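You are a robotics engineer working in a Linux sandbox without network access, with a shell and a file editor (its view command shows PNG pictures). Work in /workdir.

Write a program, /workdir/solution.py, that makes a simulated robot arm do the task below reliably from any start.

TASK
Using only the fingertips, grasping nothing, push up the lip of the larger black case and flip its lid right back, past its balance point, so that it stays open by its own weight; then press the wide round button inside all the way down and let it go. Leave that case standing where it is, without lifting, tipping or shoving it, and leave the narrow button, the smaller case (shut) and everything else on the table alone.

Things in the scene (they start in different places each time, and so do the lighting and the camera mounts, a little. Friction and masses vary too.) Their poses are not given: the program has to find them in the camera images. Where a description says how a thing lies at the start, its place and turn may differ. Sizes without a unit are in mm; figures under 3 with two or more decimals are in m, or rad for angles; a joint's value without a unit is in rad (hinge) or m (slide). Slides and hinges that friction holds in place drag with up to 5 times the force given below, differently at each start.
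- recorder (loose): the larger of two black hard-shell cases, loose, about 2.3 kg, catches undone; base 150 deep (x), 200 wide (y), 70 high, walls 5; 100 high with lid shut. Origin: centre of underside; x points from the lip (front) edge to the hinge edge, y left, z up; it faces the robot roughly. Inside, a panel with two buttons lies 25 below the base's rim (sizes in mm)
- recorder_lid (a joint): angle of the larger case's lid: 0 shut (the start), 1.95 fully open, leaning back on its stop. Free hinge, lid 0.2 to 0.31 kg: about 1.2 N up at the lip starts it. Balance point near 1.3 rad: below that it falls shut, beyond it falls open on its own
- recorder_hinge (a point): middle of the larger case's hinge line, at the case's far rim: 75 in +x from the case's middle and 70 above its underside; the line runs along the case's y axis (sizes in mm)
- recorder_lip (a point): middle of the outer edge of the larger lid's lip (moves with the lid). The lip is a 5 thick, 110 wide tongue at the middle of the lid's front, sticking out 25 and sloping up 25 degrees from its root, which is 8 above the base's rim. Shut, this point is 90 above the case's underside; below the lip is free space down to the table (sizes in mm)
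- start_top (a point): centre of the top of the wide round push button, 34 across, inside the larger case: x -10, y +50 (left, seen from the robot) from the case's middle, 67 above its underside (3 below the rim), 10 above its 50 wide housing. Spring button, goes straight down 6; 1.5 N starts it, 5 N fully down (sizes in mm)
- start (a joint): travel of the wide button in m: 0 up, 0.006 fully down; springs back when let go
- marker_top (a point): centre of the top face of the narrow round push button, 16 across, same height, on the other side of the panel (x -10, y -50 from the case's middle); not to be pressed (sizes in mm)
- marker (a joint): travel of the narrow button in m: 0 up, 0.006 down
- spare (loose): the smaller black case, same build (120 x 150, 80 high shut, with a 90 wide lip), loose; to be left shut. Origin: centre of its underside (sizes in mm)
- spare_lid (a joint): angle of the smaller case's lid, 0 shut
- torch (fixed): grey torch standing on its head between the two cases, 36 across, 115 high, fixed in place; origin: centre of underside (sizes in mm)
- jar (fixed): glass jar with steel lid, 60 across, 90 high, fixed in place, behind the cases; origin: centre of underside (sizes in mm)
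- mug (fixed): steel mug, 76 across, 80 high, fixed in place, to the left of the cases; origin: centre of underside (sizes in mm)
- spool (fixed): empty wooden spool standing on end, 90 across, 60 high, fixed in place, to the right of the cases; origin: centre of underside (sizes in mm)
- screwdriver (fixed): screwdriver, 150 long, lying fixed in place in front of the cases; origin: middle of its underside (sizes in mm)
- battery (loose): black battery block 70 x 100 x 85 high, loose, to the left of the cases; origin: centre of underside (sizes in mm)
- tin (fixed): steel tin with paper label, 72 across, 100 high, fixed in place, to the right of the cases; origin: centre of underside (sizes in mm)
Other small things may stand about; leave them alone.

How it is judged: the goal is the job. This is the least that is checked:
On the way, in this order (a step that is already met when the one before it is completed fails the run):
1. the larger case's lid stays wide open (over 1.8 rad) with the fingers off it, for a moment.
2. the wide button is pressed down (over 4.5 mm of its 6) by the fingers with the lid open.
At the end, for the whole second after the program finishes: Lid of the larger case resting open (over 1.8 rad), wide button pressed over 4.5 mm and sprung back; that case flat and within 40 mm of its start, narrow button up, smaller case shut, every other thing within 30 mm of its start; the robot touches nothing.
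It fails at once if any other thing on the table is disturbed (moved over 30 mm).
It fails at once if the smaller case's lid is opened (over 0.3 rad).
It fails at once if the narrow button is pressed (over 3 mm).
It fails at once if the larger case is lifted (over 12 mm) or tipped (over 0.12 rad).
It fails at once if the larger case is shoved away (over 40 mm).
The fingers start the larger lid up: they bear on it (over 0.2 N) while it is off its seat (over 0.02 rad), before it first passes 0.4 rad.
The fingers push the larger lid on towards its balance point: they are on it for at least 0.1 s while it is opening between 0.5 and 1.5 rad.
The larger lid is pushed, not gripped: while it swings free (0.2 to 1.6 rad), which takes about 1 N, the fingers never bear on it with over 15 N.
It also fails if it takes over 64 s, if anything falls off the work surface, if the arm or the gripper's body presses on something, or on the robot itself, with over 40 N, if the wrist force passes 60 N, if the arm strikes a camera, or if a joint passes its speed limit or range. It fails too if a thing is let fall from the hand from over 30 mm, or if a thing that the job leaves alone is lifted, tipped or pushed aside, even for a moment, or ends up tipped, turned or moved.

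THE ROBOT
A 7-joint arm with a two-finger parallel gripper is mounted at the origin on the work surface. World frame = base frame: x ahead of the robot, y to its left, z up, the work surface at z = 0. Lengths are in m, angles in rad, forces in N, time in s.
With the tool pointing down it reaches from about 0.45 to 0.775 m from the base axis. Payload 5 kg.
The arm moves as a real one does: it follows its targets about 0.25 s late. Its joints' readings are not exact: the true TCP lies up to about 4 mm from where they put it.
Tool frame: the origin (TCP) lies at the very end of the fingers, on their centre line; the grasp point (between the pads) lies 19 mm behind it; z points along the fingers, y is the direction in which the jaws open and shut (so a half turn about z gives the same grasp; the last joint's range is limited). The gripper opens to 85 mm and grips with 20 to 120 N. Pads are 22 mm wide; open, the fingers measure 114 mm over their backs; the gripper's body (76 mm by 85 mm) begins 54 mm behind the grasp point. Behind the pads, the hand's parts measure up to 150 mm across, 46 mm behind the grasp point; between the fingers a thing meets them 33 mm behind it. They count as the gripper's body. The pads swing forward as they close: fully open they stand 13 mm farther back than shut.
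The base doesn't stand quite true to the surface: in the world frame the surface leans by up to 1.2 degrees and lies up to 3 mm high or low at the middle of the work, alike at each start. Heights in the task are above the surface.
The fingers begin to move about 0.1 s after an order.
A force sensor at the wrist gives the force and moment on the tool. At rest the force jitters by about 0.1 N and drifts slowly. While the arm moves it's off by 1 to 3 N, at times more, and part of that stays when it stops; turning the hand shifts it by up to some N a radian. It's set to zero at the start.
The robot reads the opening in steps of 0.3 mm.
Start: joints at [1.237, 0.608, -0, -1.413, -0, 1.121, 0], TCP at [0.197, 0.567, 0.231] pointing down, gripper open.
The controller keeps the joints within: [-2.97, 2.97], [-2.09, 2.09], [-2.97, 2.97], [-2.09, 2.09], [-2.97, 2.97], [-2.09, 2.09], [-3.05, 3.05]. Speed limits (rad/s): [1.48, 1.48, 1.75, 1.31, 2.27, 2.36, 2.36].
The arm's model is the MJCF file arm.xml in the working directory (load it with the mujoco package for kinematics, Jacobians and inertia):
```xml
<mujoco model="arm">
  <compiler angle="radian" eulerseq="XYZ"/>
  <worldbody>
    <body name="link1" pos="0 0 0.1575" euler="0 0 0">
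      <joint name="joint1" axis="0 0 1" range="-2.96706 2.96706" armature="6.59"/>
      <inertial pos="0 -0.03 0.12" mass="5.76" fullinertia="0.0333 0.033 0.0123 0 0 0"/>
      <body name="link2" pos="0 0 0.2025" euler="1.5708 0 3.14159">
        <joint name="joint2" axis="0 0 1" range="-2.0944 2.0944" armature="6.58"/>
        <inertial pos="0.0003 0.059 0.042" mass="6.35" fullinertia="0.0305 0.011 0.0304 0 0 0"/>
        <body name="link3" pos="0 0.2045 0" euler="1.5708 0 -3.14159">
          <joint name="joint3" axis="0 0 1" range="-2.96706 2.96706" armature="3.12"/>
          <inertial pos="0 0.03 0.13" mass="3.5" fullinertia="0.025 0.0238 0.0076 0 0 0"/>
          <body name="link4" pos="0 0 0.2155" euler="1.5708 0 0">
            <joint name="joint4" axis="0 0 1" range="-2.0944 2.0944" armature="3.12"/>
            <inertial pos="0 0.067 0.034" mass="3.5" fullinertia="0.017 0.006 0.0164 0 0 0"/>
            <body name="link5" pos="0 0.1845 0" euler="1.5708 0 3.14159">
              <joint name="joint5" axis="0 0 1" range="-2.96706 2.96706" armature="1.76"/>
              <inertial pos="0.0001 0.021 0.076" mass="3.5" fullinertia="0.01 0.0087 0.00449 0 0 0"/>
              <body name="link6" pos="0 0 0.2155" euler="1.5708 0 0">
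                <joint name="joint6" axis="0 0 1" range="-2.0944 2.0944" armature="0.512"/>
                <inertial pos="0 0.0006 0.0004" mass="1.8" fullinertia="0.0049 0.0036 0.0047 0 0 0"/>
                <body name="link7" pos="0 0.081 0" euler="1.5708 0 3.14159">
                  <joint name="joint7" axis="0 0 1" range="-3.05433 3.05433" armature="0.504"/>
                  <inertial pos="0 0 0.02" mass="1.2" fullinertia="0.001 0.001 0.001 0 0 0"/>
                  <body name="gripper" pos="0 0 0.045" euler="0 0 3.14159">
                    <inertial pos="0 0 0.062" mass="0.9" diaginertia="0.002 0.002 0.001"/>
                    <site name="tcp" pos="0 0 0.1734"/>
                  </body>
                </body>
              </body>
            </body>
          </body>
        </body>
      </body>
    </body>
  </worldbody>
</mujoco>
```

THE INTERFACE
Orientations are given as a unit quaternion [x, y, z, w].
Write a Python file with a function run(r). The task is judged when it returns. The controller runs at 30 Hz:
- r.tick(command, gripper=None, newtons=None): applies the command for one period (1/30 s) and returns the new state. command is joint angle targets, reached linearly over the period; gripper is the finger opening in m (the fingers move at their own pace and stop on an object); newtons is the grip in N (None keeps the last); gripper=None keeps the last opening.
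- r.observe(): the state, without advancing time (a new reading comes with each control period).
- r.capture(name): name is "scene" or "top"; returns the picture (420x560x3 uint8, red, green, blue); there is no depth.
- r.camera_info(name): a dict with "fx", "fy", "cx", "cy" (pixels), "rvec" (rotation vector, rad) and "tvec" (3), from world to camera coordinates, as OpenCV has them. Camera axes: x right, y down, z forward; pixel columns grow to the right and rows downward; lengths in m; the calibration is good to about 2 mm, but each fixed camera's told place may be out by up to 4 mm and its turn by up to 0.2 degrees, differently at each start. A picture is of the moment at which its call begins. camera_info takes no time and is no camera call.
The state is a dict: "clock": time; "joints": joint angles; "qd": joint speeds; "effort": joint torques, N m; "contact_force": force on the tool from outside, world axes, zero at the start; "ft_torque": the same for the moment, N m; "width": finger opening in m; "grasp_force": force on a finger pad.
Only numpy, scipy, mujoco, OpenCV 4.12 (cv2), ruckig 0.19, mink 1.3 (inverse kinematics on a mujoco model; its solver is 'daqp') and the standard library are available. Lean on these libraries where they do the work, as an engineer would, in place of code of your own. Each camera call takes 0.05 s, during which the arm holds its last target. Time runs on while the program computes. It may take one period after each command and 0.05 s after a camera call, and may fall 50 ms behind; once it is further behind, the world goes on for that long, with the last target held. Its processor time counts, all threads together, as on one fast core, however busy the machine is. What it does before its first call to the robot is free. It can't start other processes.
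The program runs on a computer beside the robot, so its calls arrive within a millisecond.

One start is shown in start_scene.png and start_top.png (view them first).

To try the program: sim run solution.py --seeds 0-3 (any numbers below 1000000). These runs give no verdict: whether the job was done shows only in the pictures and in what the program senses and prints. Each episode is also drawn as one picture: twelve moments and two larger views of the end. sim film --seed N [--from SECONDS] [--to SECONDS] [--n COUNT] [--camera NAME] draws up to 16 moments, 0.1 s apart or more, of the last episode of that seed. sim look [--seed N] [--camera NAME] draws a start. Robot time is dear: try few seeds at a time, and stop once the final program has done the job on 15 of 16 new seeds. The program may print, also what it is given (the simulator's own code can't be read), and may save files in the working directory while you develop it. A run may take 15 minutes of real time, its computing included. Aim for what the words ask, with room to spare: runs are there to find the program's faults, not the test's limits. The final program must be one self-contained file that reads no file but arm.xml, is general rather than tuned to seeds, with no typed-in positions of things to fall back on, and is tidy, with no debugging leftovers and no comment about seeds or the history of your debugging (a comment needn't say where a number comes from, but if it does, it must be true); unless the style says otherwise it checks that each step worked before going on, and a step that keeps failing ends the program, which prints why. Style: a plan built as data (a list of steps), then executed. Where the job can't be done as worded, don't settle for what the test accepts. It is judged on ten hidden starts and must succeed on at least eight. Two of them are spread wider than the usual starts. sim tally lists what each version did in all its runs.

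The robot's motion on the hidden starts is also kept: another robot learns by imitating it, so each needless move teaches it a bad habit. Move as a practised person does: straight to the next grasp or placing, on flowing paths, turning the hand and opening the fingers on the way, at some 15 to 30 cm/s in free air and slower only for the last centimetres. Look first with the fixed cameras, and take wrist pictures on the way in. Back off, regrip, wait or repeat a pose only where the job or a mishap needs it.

```bash
cd /workdir; ls -la; cat arm.xml | head -5; sim --help; nproc
```

View /workdir/start_scene.png

View /workdir/start_top.png

```text
total 632
drwxr-xr-x  3 agent agent   4096 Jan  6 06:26 .
drwxr-xr-x 23 root  root    4096 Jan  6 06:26 ..
-rw-r--r--  1 agent agent   2247 Jan  1  1970 arm.xml
drwxr-xr-x  2 agent agent   4096 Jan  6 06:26 pics
-rw-r--r--  1 agent agent 322631 Jan  1  1970 start_scene.png
-rw-r--r--  1 agent agent 304766 Jan  1  1970 start_top.png
<mujoco model="arm">
  <compiler angle="radian" eulerseq="XYZ"/>
  <worldbody>
    <body name="link1" pos="0 0 0.1575" euler="0 0 0">
      <joint name="joint1" axis="0 0 1" range="-2.96706 2.96706" armature="6.59"/>
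usage: sim [-h] {run,look,film,tally} ...

positional arguments:
  {run,look,film,tally}

options:
  -h, --help            show this help message and exit
4
```

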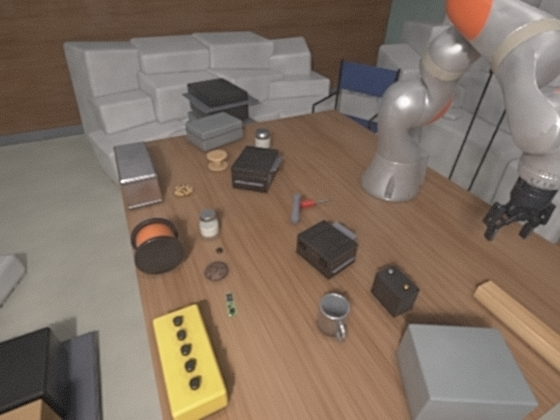

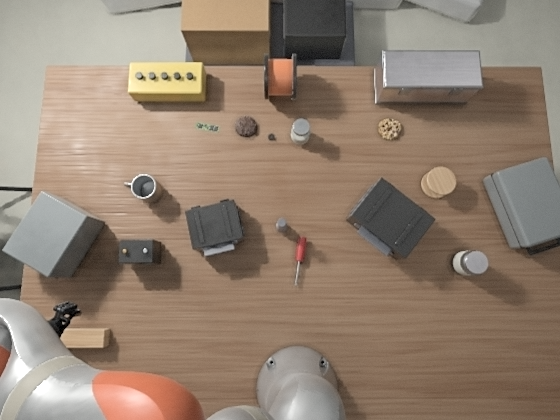

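```bash
cd /workdir; for c in run look film tally; do sim $c --help; done; ls pics; for s in 0 1 2 3 4 5; do sim look --seed $s; done; ls pics; python -c "import matplotlib; print(1)"
```

```text
usage: sim run [-h] [--seeds SEEDS] [--film] program

positional arguments:
  program

options:
  -h, --help     show this help message and exit
  --seeds SEEDS
  --film
usage: sim look [-h] [--seed SEED] [--camera CAMERA]

options:
  -h, --help       show this help message and exit
  --seed SEED
  --camera CAMERA
usage: sim film [-h] [--seed SEED] [--from START] [--to STOP] [--n N]
                [--camera CAMERA]

options:
  -h, --help       show this help message and exit
  --seed SEED
  --from START
  --to STOP
  --n N
  --camera CAMERA
usage: sim tally [-h] [program]

positional arguments:
  program

options:
  -h, --help  show this help message and exit
picture: /workdir/pics/look_1.png
picture: /workdir/pics/look_2.png
picture: /workdir/pics/look_3.png
picture: /workdir/pics/look_4.png
picture: /workdir/pics/look_5.png
picture: /workdir/pics/look_6.png
look_1.png
look_2.png
look_3.png
look_4.png
look_5.png
look_6.png
Traceback (most recent call last):
  File "<string>", line 1, in <module>
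    import matplotlib; print(1)
    ^^^^^^^^^^^^^^^^^
ModuleNotFoundError: No module named 'matplotlib'
```

View /workdir/pics/look_1.png

View /workdir/pics/look_2.png

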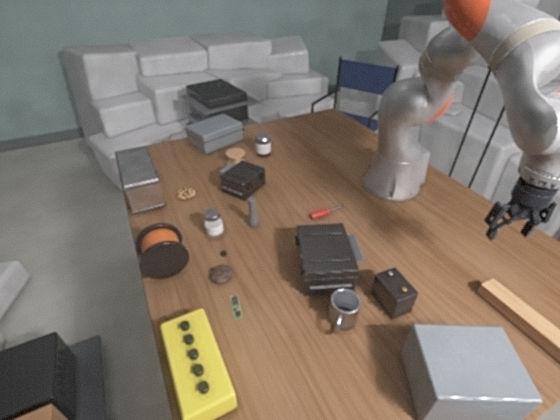

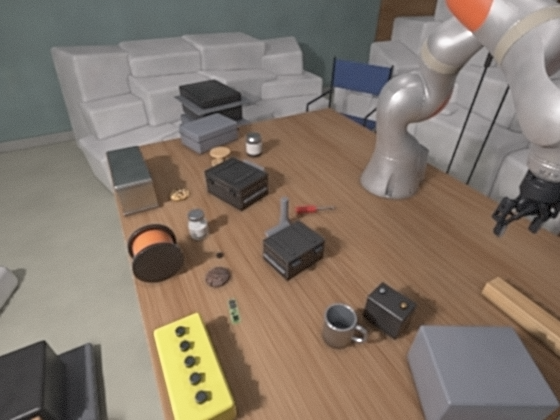

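```bash
cd /workdir; mkdir -p data; cat > grab.py <<'E'
import numpy as np, pickle, os
def run(r):
    d={n:(r.capture(n), r.camera_info(n)) for n in ("scene","top")}
    d['top2']=r.capture('top')
    d['state']=r.observe()
    import time
    pickle.dump(d,open(f"data/g_{time.time():.3f}.pkl","wb"))
    print(d['top'][1], d['scene'][1], d['state'])
E
time sim run grab.py --seeds 0-11 | head -60; ls data pics
```

```text
seed 0: ran (1.45 s)
  peaks (forces smoothed over 0.04 s; joint_speed as a share of its limit): {'wrist_N': 0.03, 'joint_speed': 0.0}
  printed:
    {'fx': 405.90456980596645, 'fy': 405.90456980596645, 'cx': 281.7397439973332, 'cy': 204.89905118538044, 'rvec': array([ 2.09153655, -2.14278391,  0.2004503 ]), 'tvec': array([0.03877837, 0.55871639, 1.18810138])} {'fx': 326.49721897141626, 'fy': 326.49721897141626, 'cx': 282.06711650327753, 'cy': 211.27313951090872, 'rvec': array([ 0.60555575,  2.57644991, -1.23656468]), 'tvec': array([ 0.46165087, -0.11334689,  1.41903404])} {'clock': 0.15, 'joints': array([ 1.23701394e+00,  6.07801973e-01, -1.56840034e-06, -1.41318959e+00,
           -1.26637959e-05,  1.12059756e+00,  2.90780218e-06]), 'qd': array([-0.00090364,  0.00069381, -0.00042683, -0.00012265, -0.00040119,
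           -0.00122248, -0.0005759 ]), 'effort': array([-7.21024079e-01, -5.81200575e+01, -7.90515638e-01,  2.39079063e+01,
           -6.64627542e-01, -1.06094450e-02,  1.25612195e-03]), 'contact_force': array([-0.01078991,  0.1064718 , -0.11801277]), 'ft_torque': array([ 0.00563114,  0.00230165, -0.0007424 ]), 'grasp_force': 0.0, 'width': 0.08533}
seed 1: ran (1.45 s)
  peaks (forces smoothed over 0.04 s; joint_speed as a share of its limit): {'wrist_N': 0.03, 'joint_speed': 0.0}
  printed:
    {'fx': 405.90456980596645, 'fy': 405.90456980596645, 'cx': 281.7397439973332, 'cy': 204.89905118538044, 'rvec': array([ 2.06783121, -2.15421391,  0.20313397]), 'tvec': array([0.06087047, 0.55623205, 1.20921808])} {'fx': 326.49721897141626, 'fy': 326.49721897141626, 'cx': 282.06711650327753, 'cy': 211.27313951090872, 'rvec': array([ 0.62731256,  2.55936792, -1.24163101]), 'tvec': array([ 0.45319454, -0.12506579,  1.38903997])} {'clock': 0.15, 'joints': array([ 1.23699155e+00,  6.07781096e-01,  2.42671752e-06, -1.41320113e+00,
           -5.00675742e-06,  1.12060610e+00,  1.02280596e-07]), 'qd': array([ 2.08610434e-04, -8.76272796e-04, -3.54016757e-04,  1.44438545e-05,
            3.08693813e-04, -1.81969867e-04,  4.54528815e-04]), 'effort': array([-7.19763773e-01, -5.81211509e+01, -7.96643697e-01,  2.39072479e+01,
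           -6.71439998e-01, -6.11564363e-04,  3.90497154e-03]), 'contact_force': array([ 0.10850335, -0.00575521, -0.03157302]), 'ft_torque': array([-0.0030338 , -0.00073716, -0.0037112 ]), 'grasp_force': 0.0, 'width': 0.08533}
seed 2: ran (1.45 s)
  peaks (forces smoothed over 0.04 s; joint_speed as a share of its limit): {'wrist_N': 0.03, 'joint_speed': 0.0}
  printed:
    {'fx': 405.90456980596645, 'fy': 405.90456980596645, 'cx': 281.7397439973332, 'cy': 204.89905118538044, 'rvec': array([ 2.01244716, -2.22532258,  0.21853367]), 'tvec': array([0.08274765, 0.55710786, 1.21388813])} {'fx': 326.49721897141626, 'fy': 326.49721897141626, 'cx': 282.06711650327753, 'cy': 211.27313951090872, 'rvec': array([ 0.64463419,  2.56823912, -1.26913949]), 'tvec': array([ 0.48051853, -0.12407267,  1.42133034])} {'clock': 0.15, 'joints': array([ 1.23701686e+00,  6.07787592e-01,  1.50619109e-05, -1.41321356e+00,
            4.15274429e-06,  1.12059395e+00,  1.77330492e-05]), 'qd': array([-0.00159223,  0.00154111,  0.0006067 ,  0.00051057, -0.00140152,
           -0.00030555, -0.00159524]), 'effort': array([-7.20847400e-01, -5.81208690e+01, -7.93532322e-01,  2.39062015e+01,
           -6.75686895e-01, -2.79504065e-03, -1.79221660e-03]), 'contact_force': array([-0.06261758,  0.02982167,  0.0095459 ]), 'ft_torque': array([ 0.0023263 , -0.00169235, -0.00467493]), 'grasp_force': 0.0, 'width': 0.08533}
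seed 3: ran (1.45 s)
  peaks (forces smoothed over 0.04 s; joint_speed as a share of its limit): {'wrist_N': 0.03, 'joint_speed': 0.0}
  printed:
    {'fx': 405.90456980596645, 'fy': 405.90456980596645, 'cx': 281.7397439973332, 'cy': 204.89905118538044, 'rvec': array([ 2.15001329, -2.10354573,  0.16465456]), 'tvec': array([0.04094737, 0.54270942, 1.22658712])} {'fx': 326.49721897141626, 'fy': 326.49721897141626, 'cx': 282.06711650327753, 'cy': 211.27313951090872, 'rvec': array([ 0.62940788,  2.56922731, -1.25019474]), 'tvec': array([ 0.47868773, -0.11887962,  1.4126442 ])} {'clock': 0.15, 'joints': array([ 1.23702025e+00,  6.07829360e-01,  6.68023085e-06, -1.41321765e+00,
           -2.56835791e-06,  1.12057831e+00, -2.10464057e-06]), 'qd': array([-0.00077197,  0.0003023 ,  0.00049655,  0.00056478,  0.0005455 ,
            0.00012167,  0.00058249]), 'effort': array([-7.20729715e-01, -5.81235356e+01, -7.93159931e-01,  2.39075786e+01,
           -6.68838323e-01, -1.21877786e-02, -6.17455925e-03]), 'contact_force': array([ 0.0606034 , -0.05388467, -0.16061827]), 'ft_torque': array([-0.00283065,  0.00177205, -0.00227394]), 'grasp_force': 0.0, 'width': 0.08533}
seed 4: ran (1.45 s)
  peaks (forces smoothed over 0.04 s; joint_speed as a share of its limit): {'wrist_N': 0.03, 'joint_speed': 0.0}
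  printed:
    {'fx': 405.90456980596645, 'fy': 405.90456980596645, 'cx': 281.7397439973332, 'cy': 204.89905118538044, 'rvec': array([ 2.19830783, -2.01713585,  0.20277448]), 'tvec': array([-0.0044732 ,  0.56251818,  1.2122322 ])} {'fx': 326.49721897141626, 'fy': 326.49721897141626, 'cx': 282.06711650327753, 'cy': 211.27313951090872, 'rvec': array([ 0.65284672,  2.54531476, -1.25977228]), 'tvec': array([ 0.43918051, -0.12096328,  1.43773708])} {'clock': 0.15, 'joints': array([ 1.23700001e+00,  6.07797110e-01,  2.11449191e-05, -1.41317419e+00,
           -1.71638922e-05,  1.12057689e+00, -3.77382977e-06]), 'qd': array([ 0.00041974,  0.00047613,  0.00099879, -0.00034821, -0.00068395,
            0.00108117, -0.0002903 ]), 'effort': array([-7.20548703e-01, -5.81272125e+01, -7.97492852e-01,  2.39063120e+01,
           -6.69220458e-01, -3.45982506e-03, -2.45251569e-03]), 'contact_force': array([ 0.10836278, -0.03809443,  0.11134203]), 'ft_torque': array([-0.00254644, -0.00191152, -0.002657  ]), 'grasp_force': 0.0, 'width': 0.08533}
seed 5: ran (1.45 s)
  peaks (forces smoothed over 0.04 s; joint_speed as a share of its limit): {'wrist_N': 0.03, 'joint_speed': 0.0}
  printed:
    {'fx': 405.90456980596645, 'fy': 405.90456980596645, 'cx': 281.7397439973332, 'cy': 204.89905118538044, 'rvec': array([ 2.00998335, -2.22987771,  0.20507989]), 'tvec': array([0.08550995, 0.54549283, 1.20598814])} {'fx': 326.49721897141626, 'fy': 326.49721897141626, 'cx': 282.06711650327753, 'cy': 211.27313951090872, 'rvec': array([ 0.56128735,  2.57540271, -1.25263837]), 'tvec': array([ 0.49280305, -0.08579578,  1.39870034])} {'clock': 0.15, 'joints': array([ 1.23700766e+00,  6.07812889e-01, -5.67009285e-06, -1.41319705e+00,
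            2.57457542e-05,  1.12060688e+00, -1.47250619e-05]), 'qd': array([ 4.31585295e-04, -6.85484652e-04,  2.67778465e-04,  8.33340362e-04,
           -1.29087924e-03, -9.29663339e-04,  1.66160864e-05]), 'effort': array([-7.18779052e-01, -5.81167562e+01, -7.96173095e-01,  2.39061767e+01,
           -6.72171728e-01, -7.29246516e-03,  3.90915757e-04]), 'contact_force': array([-0.15030156, -0.16860359,  0.05939716]), 'ft_torque': array([-0.00381542,  0.00164534,  0.00362874]), 'grasp_force': 0.0, 'width': 0.08533}
seed 6: ran (1.45 s)
  peaks (forces smoothed over 0.04 s; joint_speed as a share of its limit): {'wrist_N': 0.03, 'joint_speed': 0.0}
  printed:
    {'fx': 405.90456980596645, 'fy': 405.90456980596645, 'cx': 281.7397439973332, 'cy': 204.89905118538044, 'rvec': array([ 2.13866507, -2.11414026,  0.18557955]), 'tvec': array([0.01733538, 0.5651761 , 1.20733917])} {'fx': 326.49721897141626, 'fy': 326.49721897141626, 'cx': 282.06711650327753, 'cy': 211.27313951090872, 'rvec': array([ 0.62024961,  2.57444987, -1.23776472]), 'tvec': array([ 0.4611995 , -0.11992246,  1.41102343])} {'clock': 0.15, 'joints': array([ 1.23699699e+00,  6.07798457e-01,  9.97053074e-06, -1.41320239e+00,
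            1.22154394e-05,  1.12059664e+00, -2.96637558e-05]), 'qd': array([ 0.00026201,  0.00010023,  0.0002418 ,  0.00168211, -0.00055938,
           -0.00113842,  0.0004192 ]), 'effort': array([-7.23944554e-01, -5.81270210e+01, -8.00199857e-01,  2.39075928e+01,
           -6.70423969e-01, -5.39610525e-03, -6.40148212e-03]), 'contact_force': array([ 0.11889299,  0.03546589, -0.1934999 ]), 'ft_torque': array([ 0.00433496, -0.00285302, -0.00039632]), 'grasp_force': 0.0, 'width': 0.08533}
seed 7: ran (1.45 s)
  peaks (forces smoothed over 0.04 s; joint_speed as a share of its limit): {'wrist_N': 0.03, 'joint_speed': 0.0}
  printed:
    {'fx': 405.90456980596645, 'fy': 405.90456980596645, 'cx': 281.7397439973332, 'cy': 204.89905118538044, 'rvec': array([ 2.21625475, -1.99530655,  0.20561143]), 'tvec': array([-0.00859242,  0.5577703 ,  1.19136946])} {'fx': 326.49721897141626, 'fy': 326.49721897141626, 'cx': 282.06711650327753, 'cy': 211.27313951090872, 'rvec': array([ 0.63014293,  2.56867837, -1.27868212]), 'tvec': array([ 0.47889288, -0.11225813,  1.37773041])} {'clock': 0.15, 'joints': array([ 1.23697885e+00,  6.07810773e-01,  4.11849269e-07, -1.41320056e+00,
           -3.12338396e-06,  1.12059884e+00, -1.76140897e-10]), 'qd': array([-7.68861372e-04,  3.54398935e-05, -4.04610576e-04,  6.72138707e-06,
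           -1.14957395e-03,  6.26006133e-04,  9.91887126e-05]), 'effort': array([-7.17486181e-01, -5.81266123e+01, -7.88334418e-01,  2.39060814e+01,
           -6.66935705e-01, -3.13362541e-03,  6.30473152e-04]), 'contact_force': array([-0.05264141, -0.06933124, -0.24803693]), 'ft_torque': array([-0.00320997,  0.00218137,  0.0061573 ]), 'grasp_force': 0.0, 'width': 0.08533}
seed 8: ran (1.45 s)
  peaks (forces smoothed over 0.04 s; joint_speed as a share of its limit): {'wrist_N': 0.03, 'joint_speed': 0.0}
  printed:
    {'fx': 405.90456980596645, 'fy': 405.90456980596645, 'cx': 281.7397439973332, 'cy': 204.89905118538044, 'rvec': array([ 2.16449803, -2.10991897,  0.21211151]), 'tvec': array([0.00499692, 0.55985069, 1.21105232])} {'fx': 326.49721897141626, 'fy': 326.49721897141626, 'cx': 282.06711650327753, 'cy': 211.27313951090872, 'rvec': array([ 0.66075832,  2.5160639 , -1.30191484]), 'tvec': array([ 0.45633266, -0.09331052,  1.42230748])} {'clock': 0.15, 'joints': array([ 1.23700601e+00,  6.07796391e-01,  1.06172833e-05, -1.41319683e+00,
data:
g_1799216860.855.pkl
g_1799216861.145.pkl
g_1799216861.252.pkl
g_1799216861.531.pkl
g_1799216871.274.pkl
g_1799216871.601.pkl
g_1799216876.420.pkl
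g_1799216876.801.pkl
g_1799216884.358.pkl
g_1799216884.588.pkl
g_1799216889.662.pkl
g_1799216890.090.pkl

pics:
look_1.png
look_2.png
look_3.png
look_4.png
look_5.png
look_6.png

real	0m39.630s
user	0m0.098s
sys	0m0.034s
```

```bash
cd /workdir; cat > mont.py <<'E'
import pickle,glob,cv2,numpy as np
D=[pickle.load(open(f,'rb')) for f in sorted(glob.glob('data/g_*.pkl'))]
for i,d in enumerate(D):
    c=d['top'][1];R=cv2.Rodrigues(c['rvec'])[0];s=d['scene'][1];Rs=cv2.Rodrigues(s['rvec'])[0]
    print(i,c['tvec'],-R.T@c['tvec'],-Rs.T@s['tvec'],np.std(d['top'][0].astype(float)-d['top2']))
for n in('top','scene'):
    ims=[d[n][0][:,:,::-1] for d in D[:12]]
    cv2.imwrite(f'pics/m_{n}.png',np.vstack([np.hstack(ims[i:i+3]) for i in range(0,12,3)]))
E
python mont.py
```

View /workdir/pics/m_top.png

View /workdir/pics/m_scene.png

```text
0 [0.06087047 0.55623205 1.20921808] [0.30531163 0.03155253 1.29657122] [0.96279437 0.81478275 0.74807408] 2.3032370824140926
1 [0.03877837 0.55871639 1.18810138] [0.32008895 0.0218617  1.27370239] [0.96127575 0.83657725 0.78467451] 2.3625752004777363
2 [0.04094737 0.54270942 1.22658712] [0.32829818 0.03251769 1.30072636] [0.97967186 0.82529296 0.77328682] 2.4180818277257092
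3 [0.08274765 0.55710786 1.21388813] [0.31502217 0.0494472  1.29963716] [0.98108654 0.84119148 0.77222932] 2.673124866826446
4 [-0.0044732   0.56251818  1.2122322 ] [0.30600492 0.01871648 1.30075528] [0.97743462 0.85099312 0.77138304] 2.4795797454656348
5 [0.08550995 0.54549283 1.20598814] [0.31412928 0.04409664 1.28788977] [0.96650321 0.82318256 0.77124601] 2.622680569093842
6 [-0.00859242  0.5577703   1.19136946] [0.30242564 0.02327439 1.28005459] [0.95563614 0.8179553  0.74685343] 2.4448670392800103
7 [0.01733538 0.5651761  1.20733917] [0.34218866 0.01759543 1.28840589] [0.96238675 0.82913444 0.77744539] 2.671238624747311
8 [0.05737307 0.56478377 1.21134099] [0.31341392 0.03037304 1.3001802 ] [0.96974933 0.84266617 0.75827727] 2.4202183406883337
9 [0.00499692 0.55985069 1.21105232] [0.33620357 0.04165652 1.29047952] [0.99300325 0.83481057 0.74628465] 2.6731741595023912
10 [0.0077877  0.54060431 1.23701073] [0.34103652 0.02362695 1.30600348] [0.96428717 0.83975534 0.76930673] 2.6742493252301984
11 [0.01536344 0.55868668 1.22145339] [0.31243393 0.02404923 1.30618601] [0.95622697 0.85253511 0.77137708] 2.3534498482343547
```

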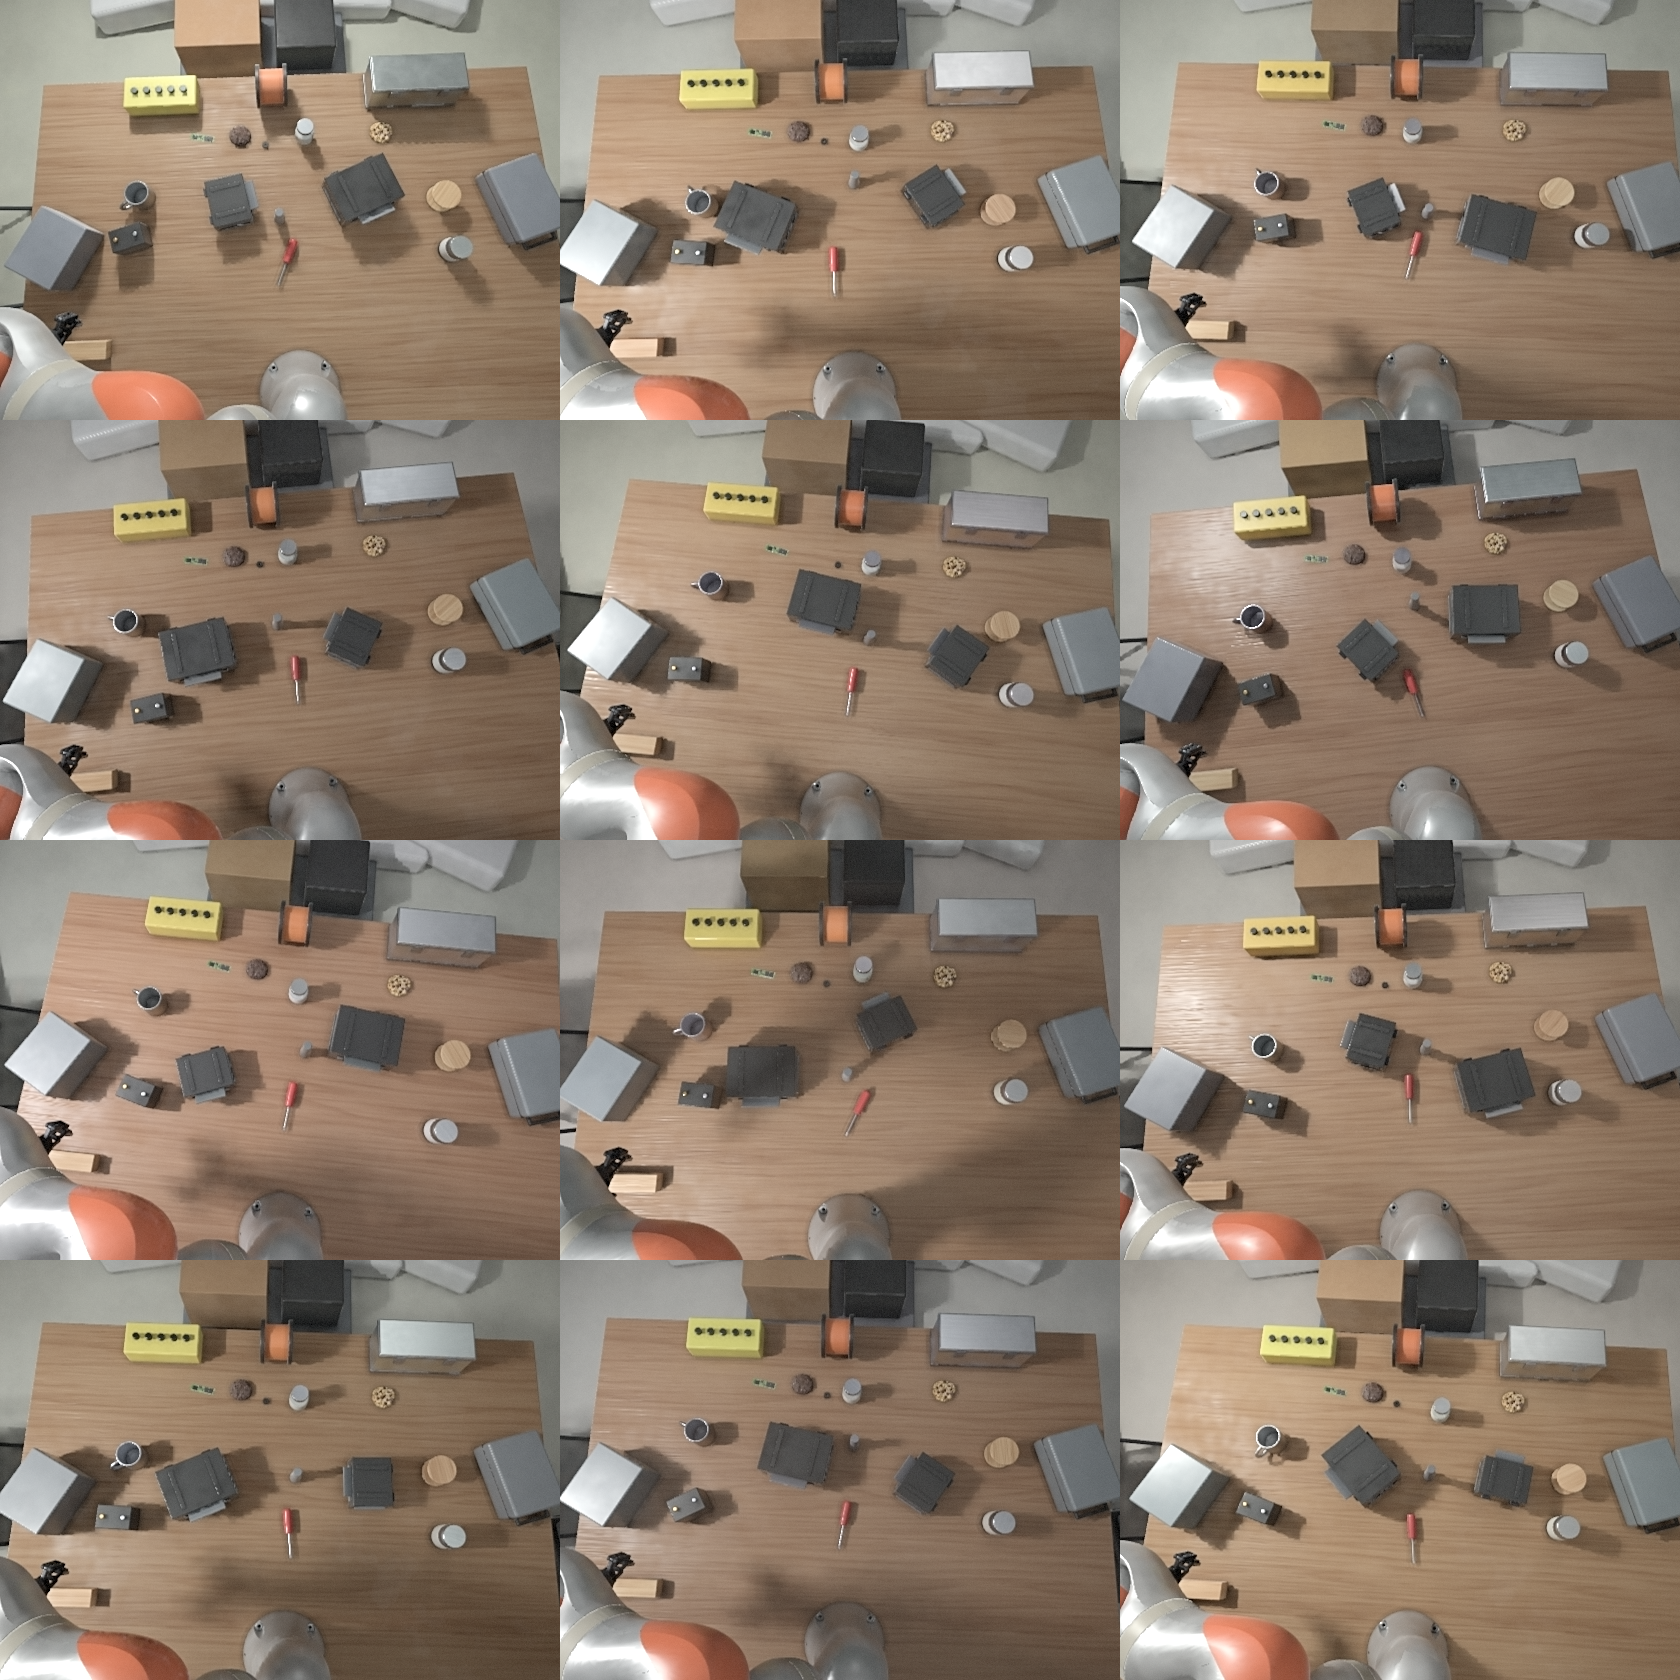

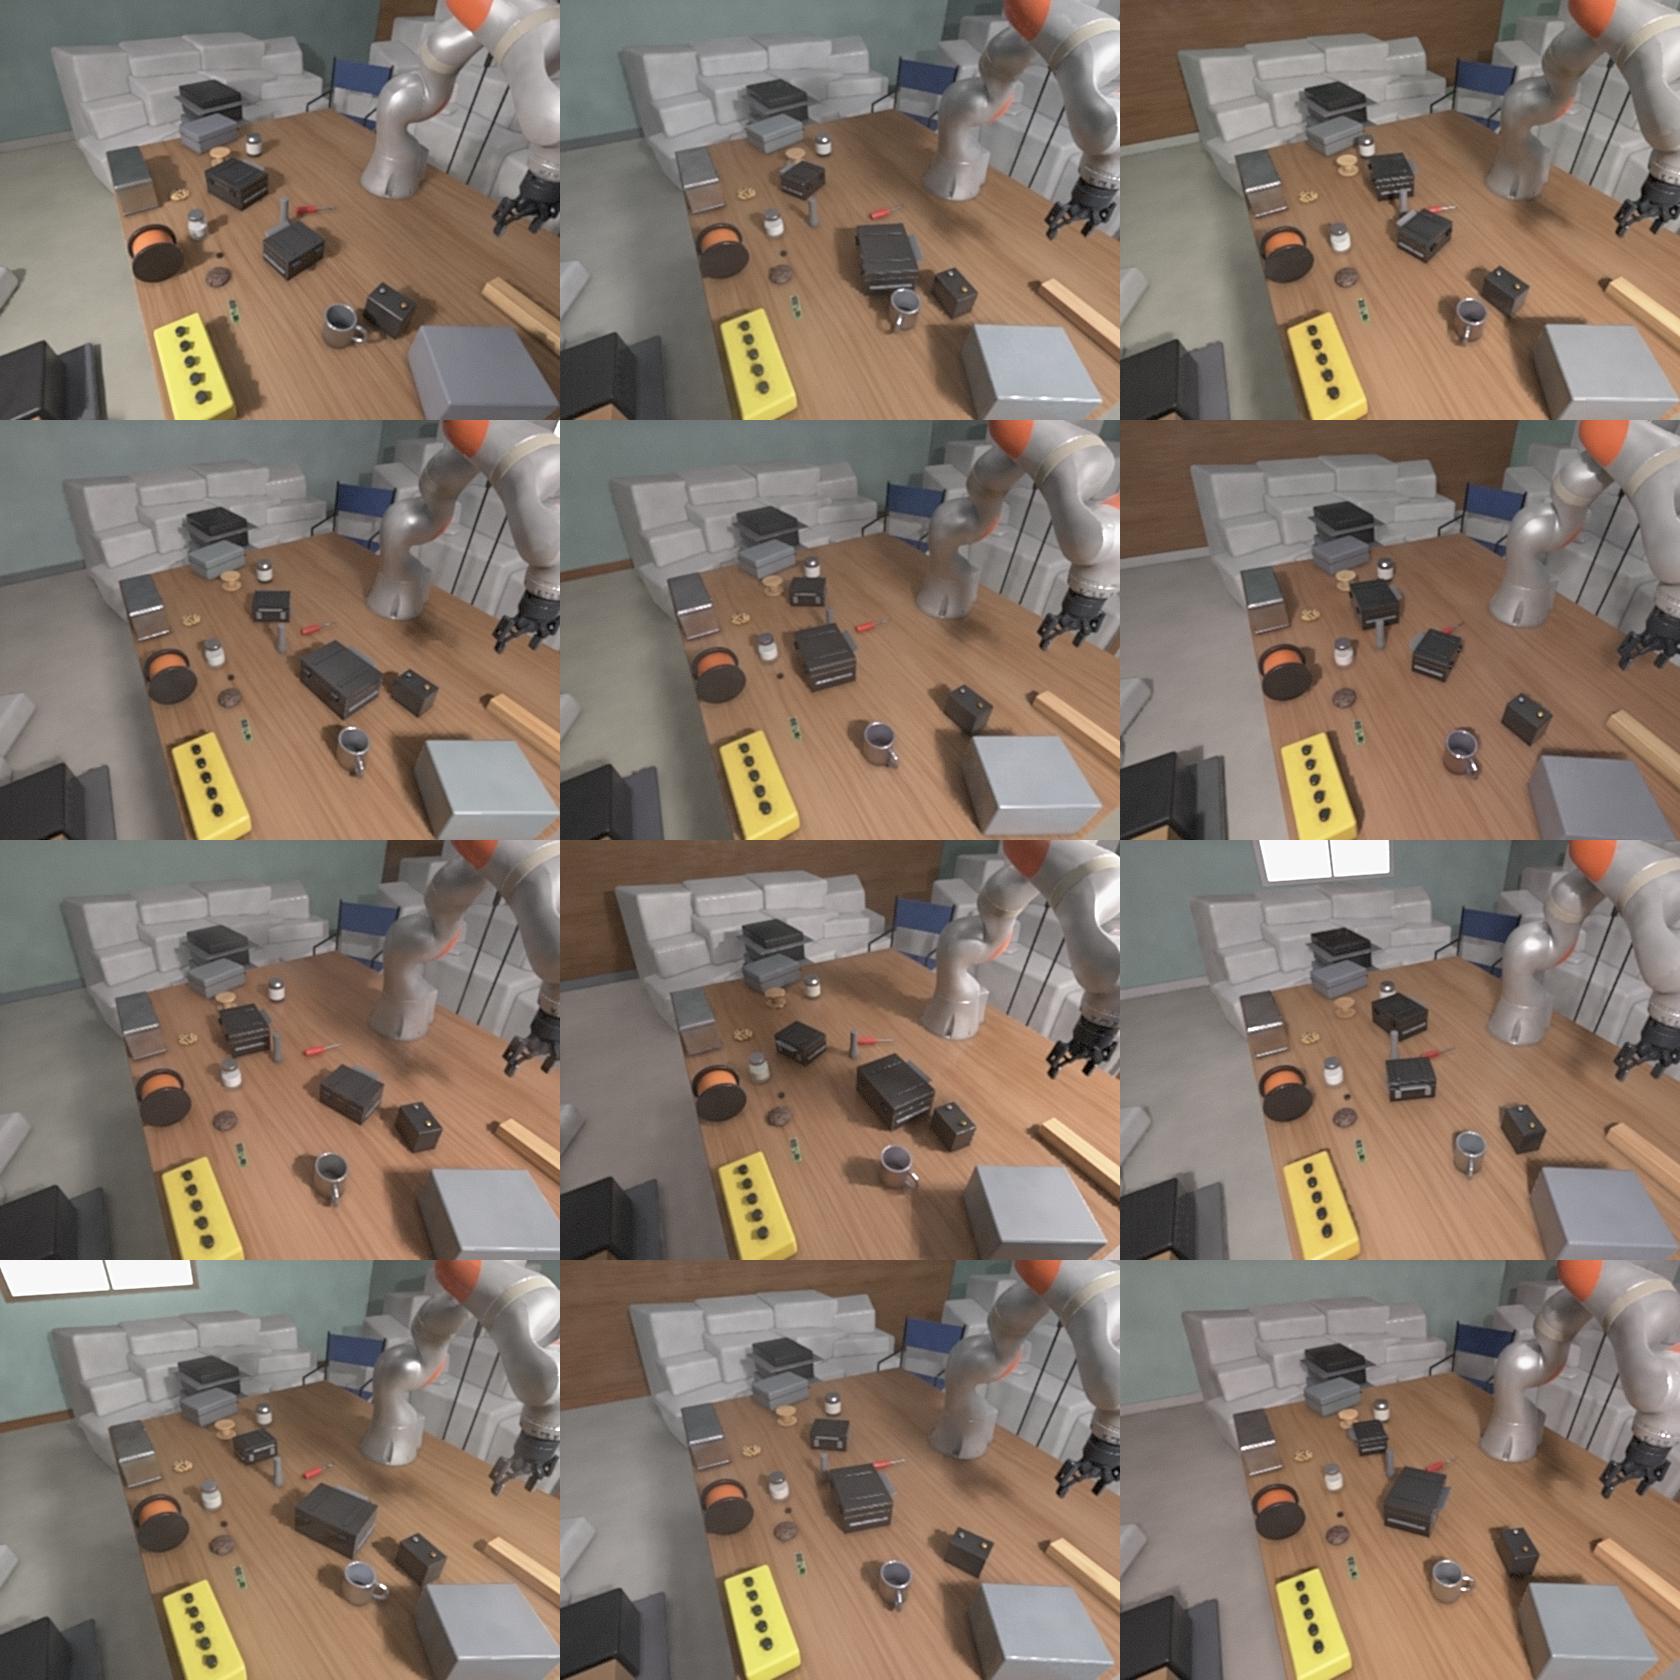

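```bash
cd /workdir; cat > zoom.py <<'E'
import pickle,glob,cv2,numpy as np
D=[pickle.load(open(f,'rb')) for f in sorted(glob.glob('data/g_*.pkl'))]
P={0:((364,190),(237,183)),1:((197,216),(326,258)),3:((197,231),(340,258)),7:((203,232),(335,250)),8:((375,243),(280,177)),11:((241,206),(296,241))}
ims=[]
for i,(a,b) in P.items():
    row=[]
    for n,p in(('top',a),('scene',b)):
        c=D[i][n][0][p[1]-55:p[1]+55,p[0]-55:p[0]+55,::-1]
        c=(255*(c/255.)**.65).astype(np.uint8)
        row.append(cv2.resize(c,None,fx=4,fy=4,interpolation=cv2.INTER_CUBIC))
    ims.append(np.hstack(row))
cv2.imwrite('pics/z.png',np.vstack([np.hstack(ims[i:i+2]) for i in range(0,6,2)]))
E
python zoom.py
```

View /workdir/pics/z.png

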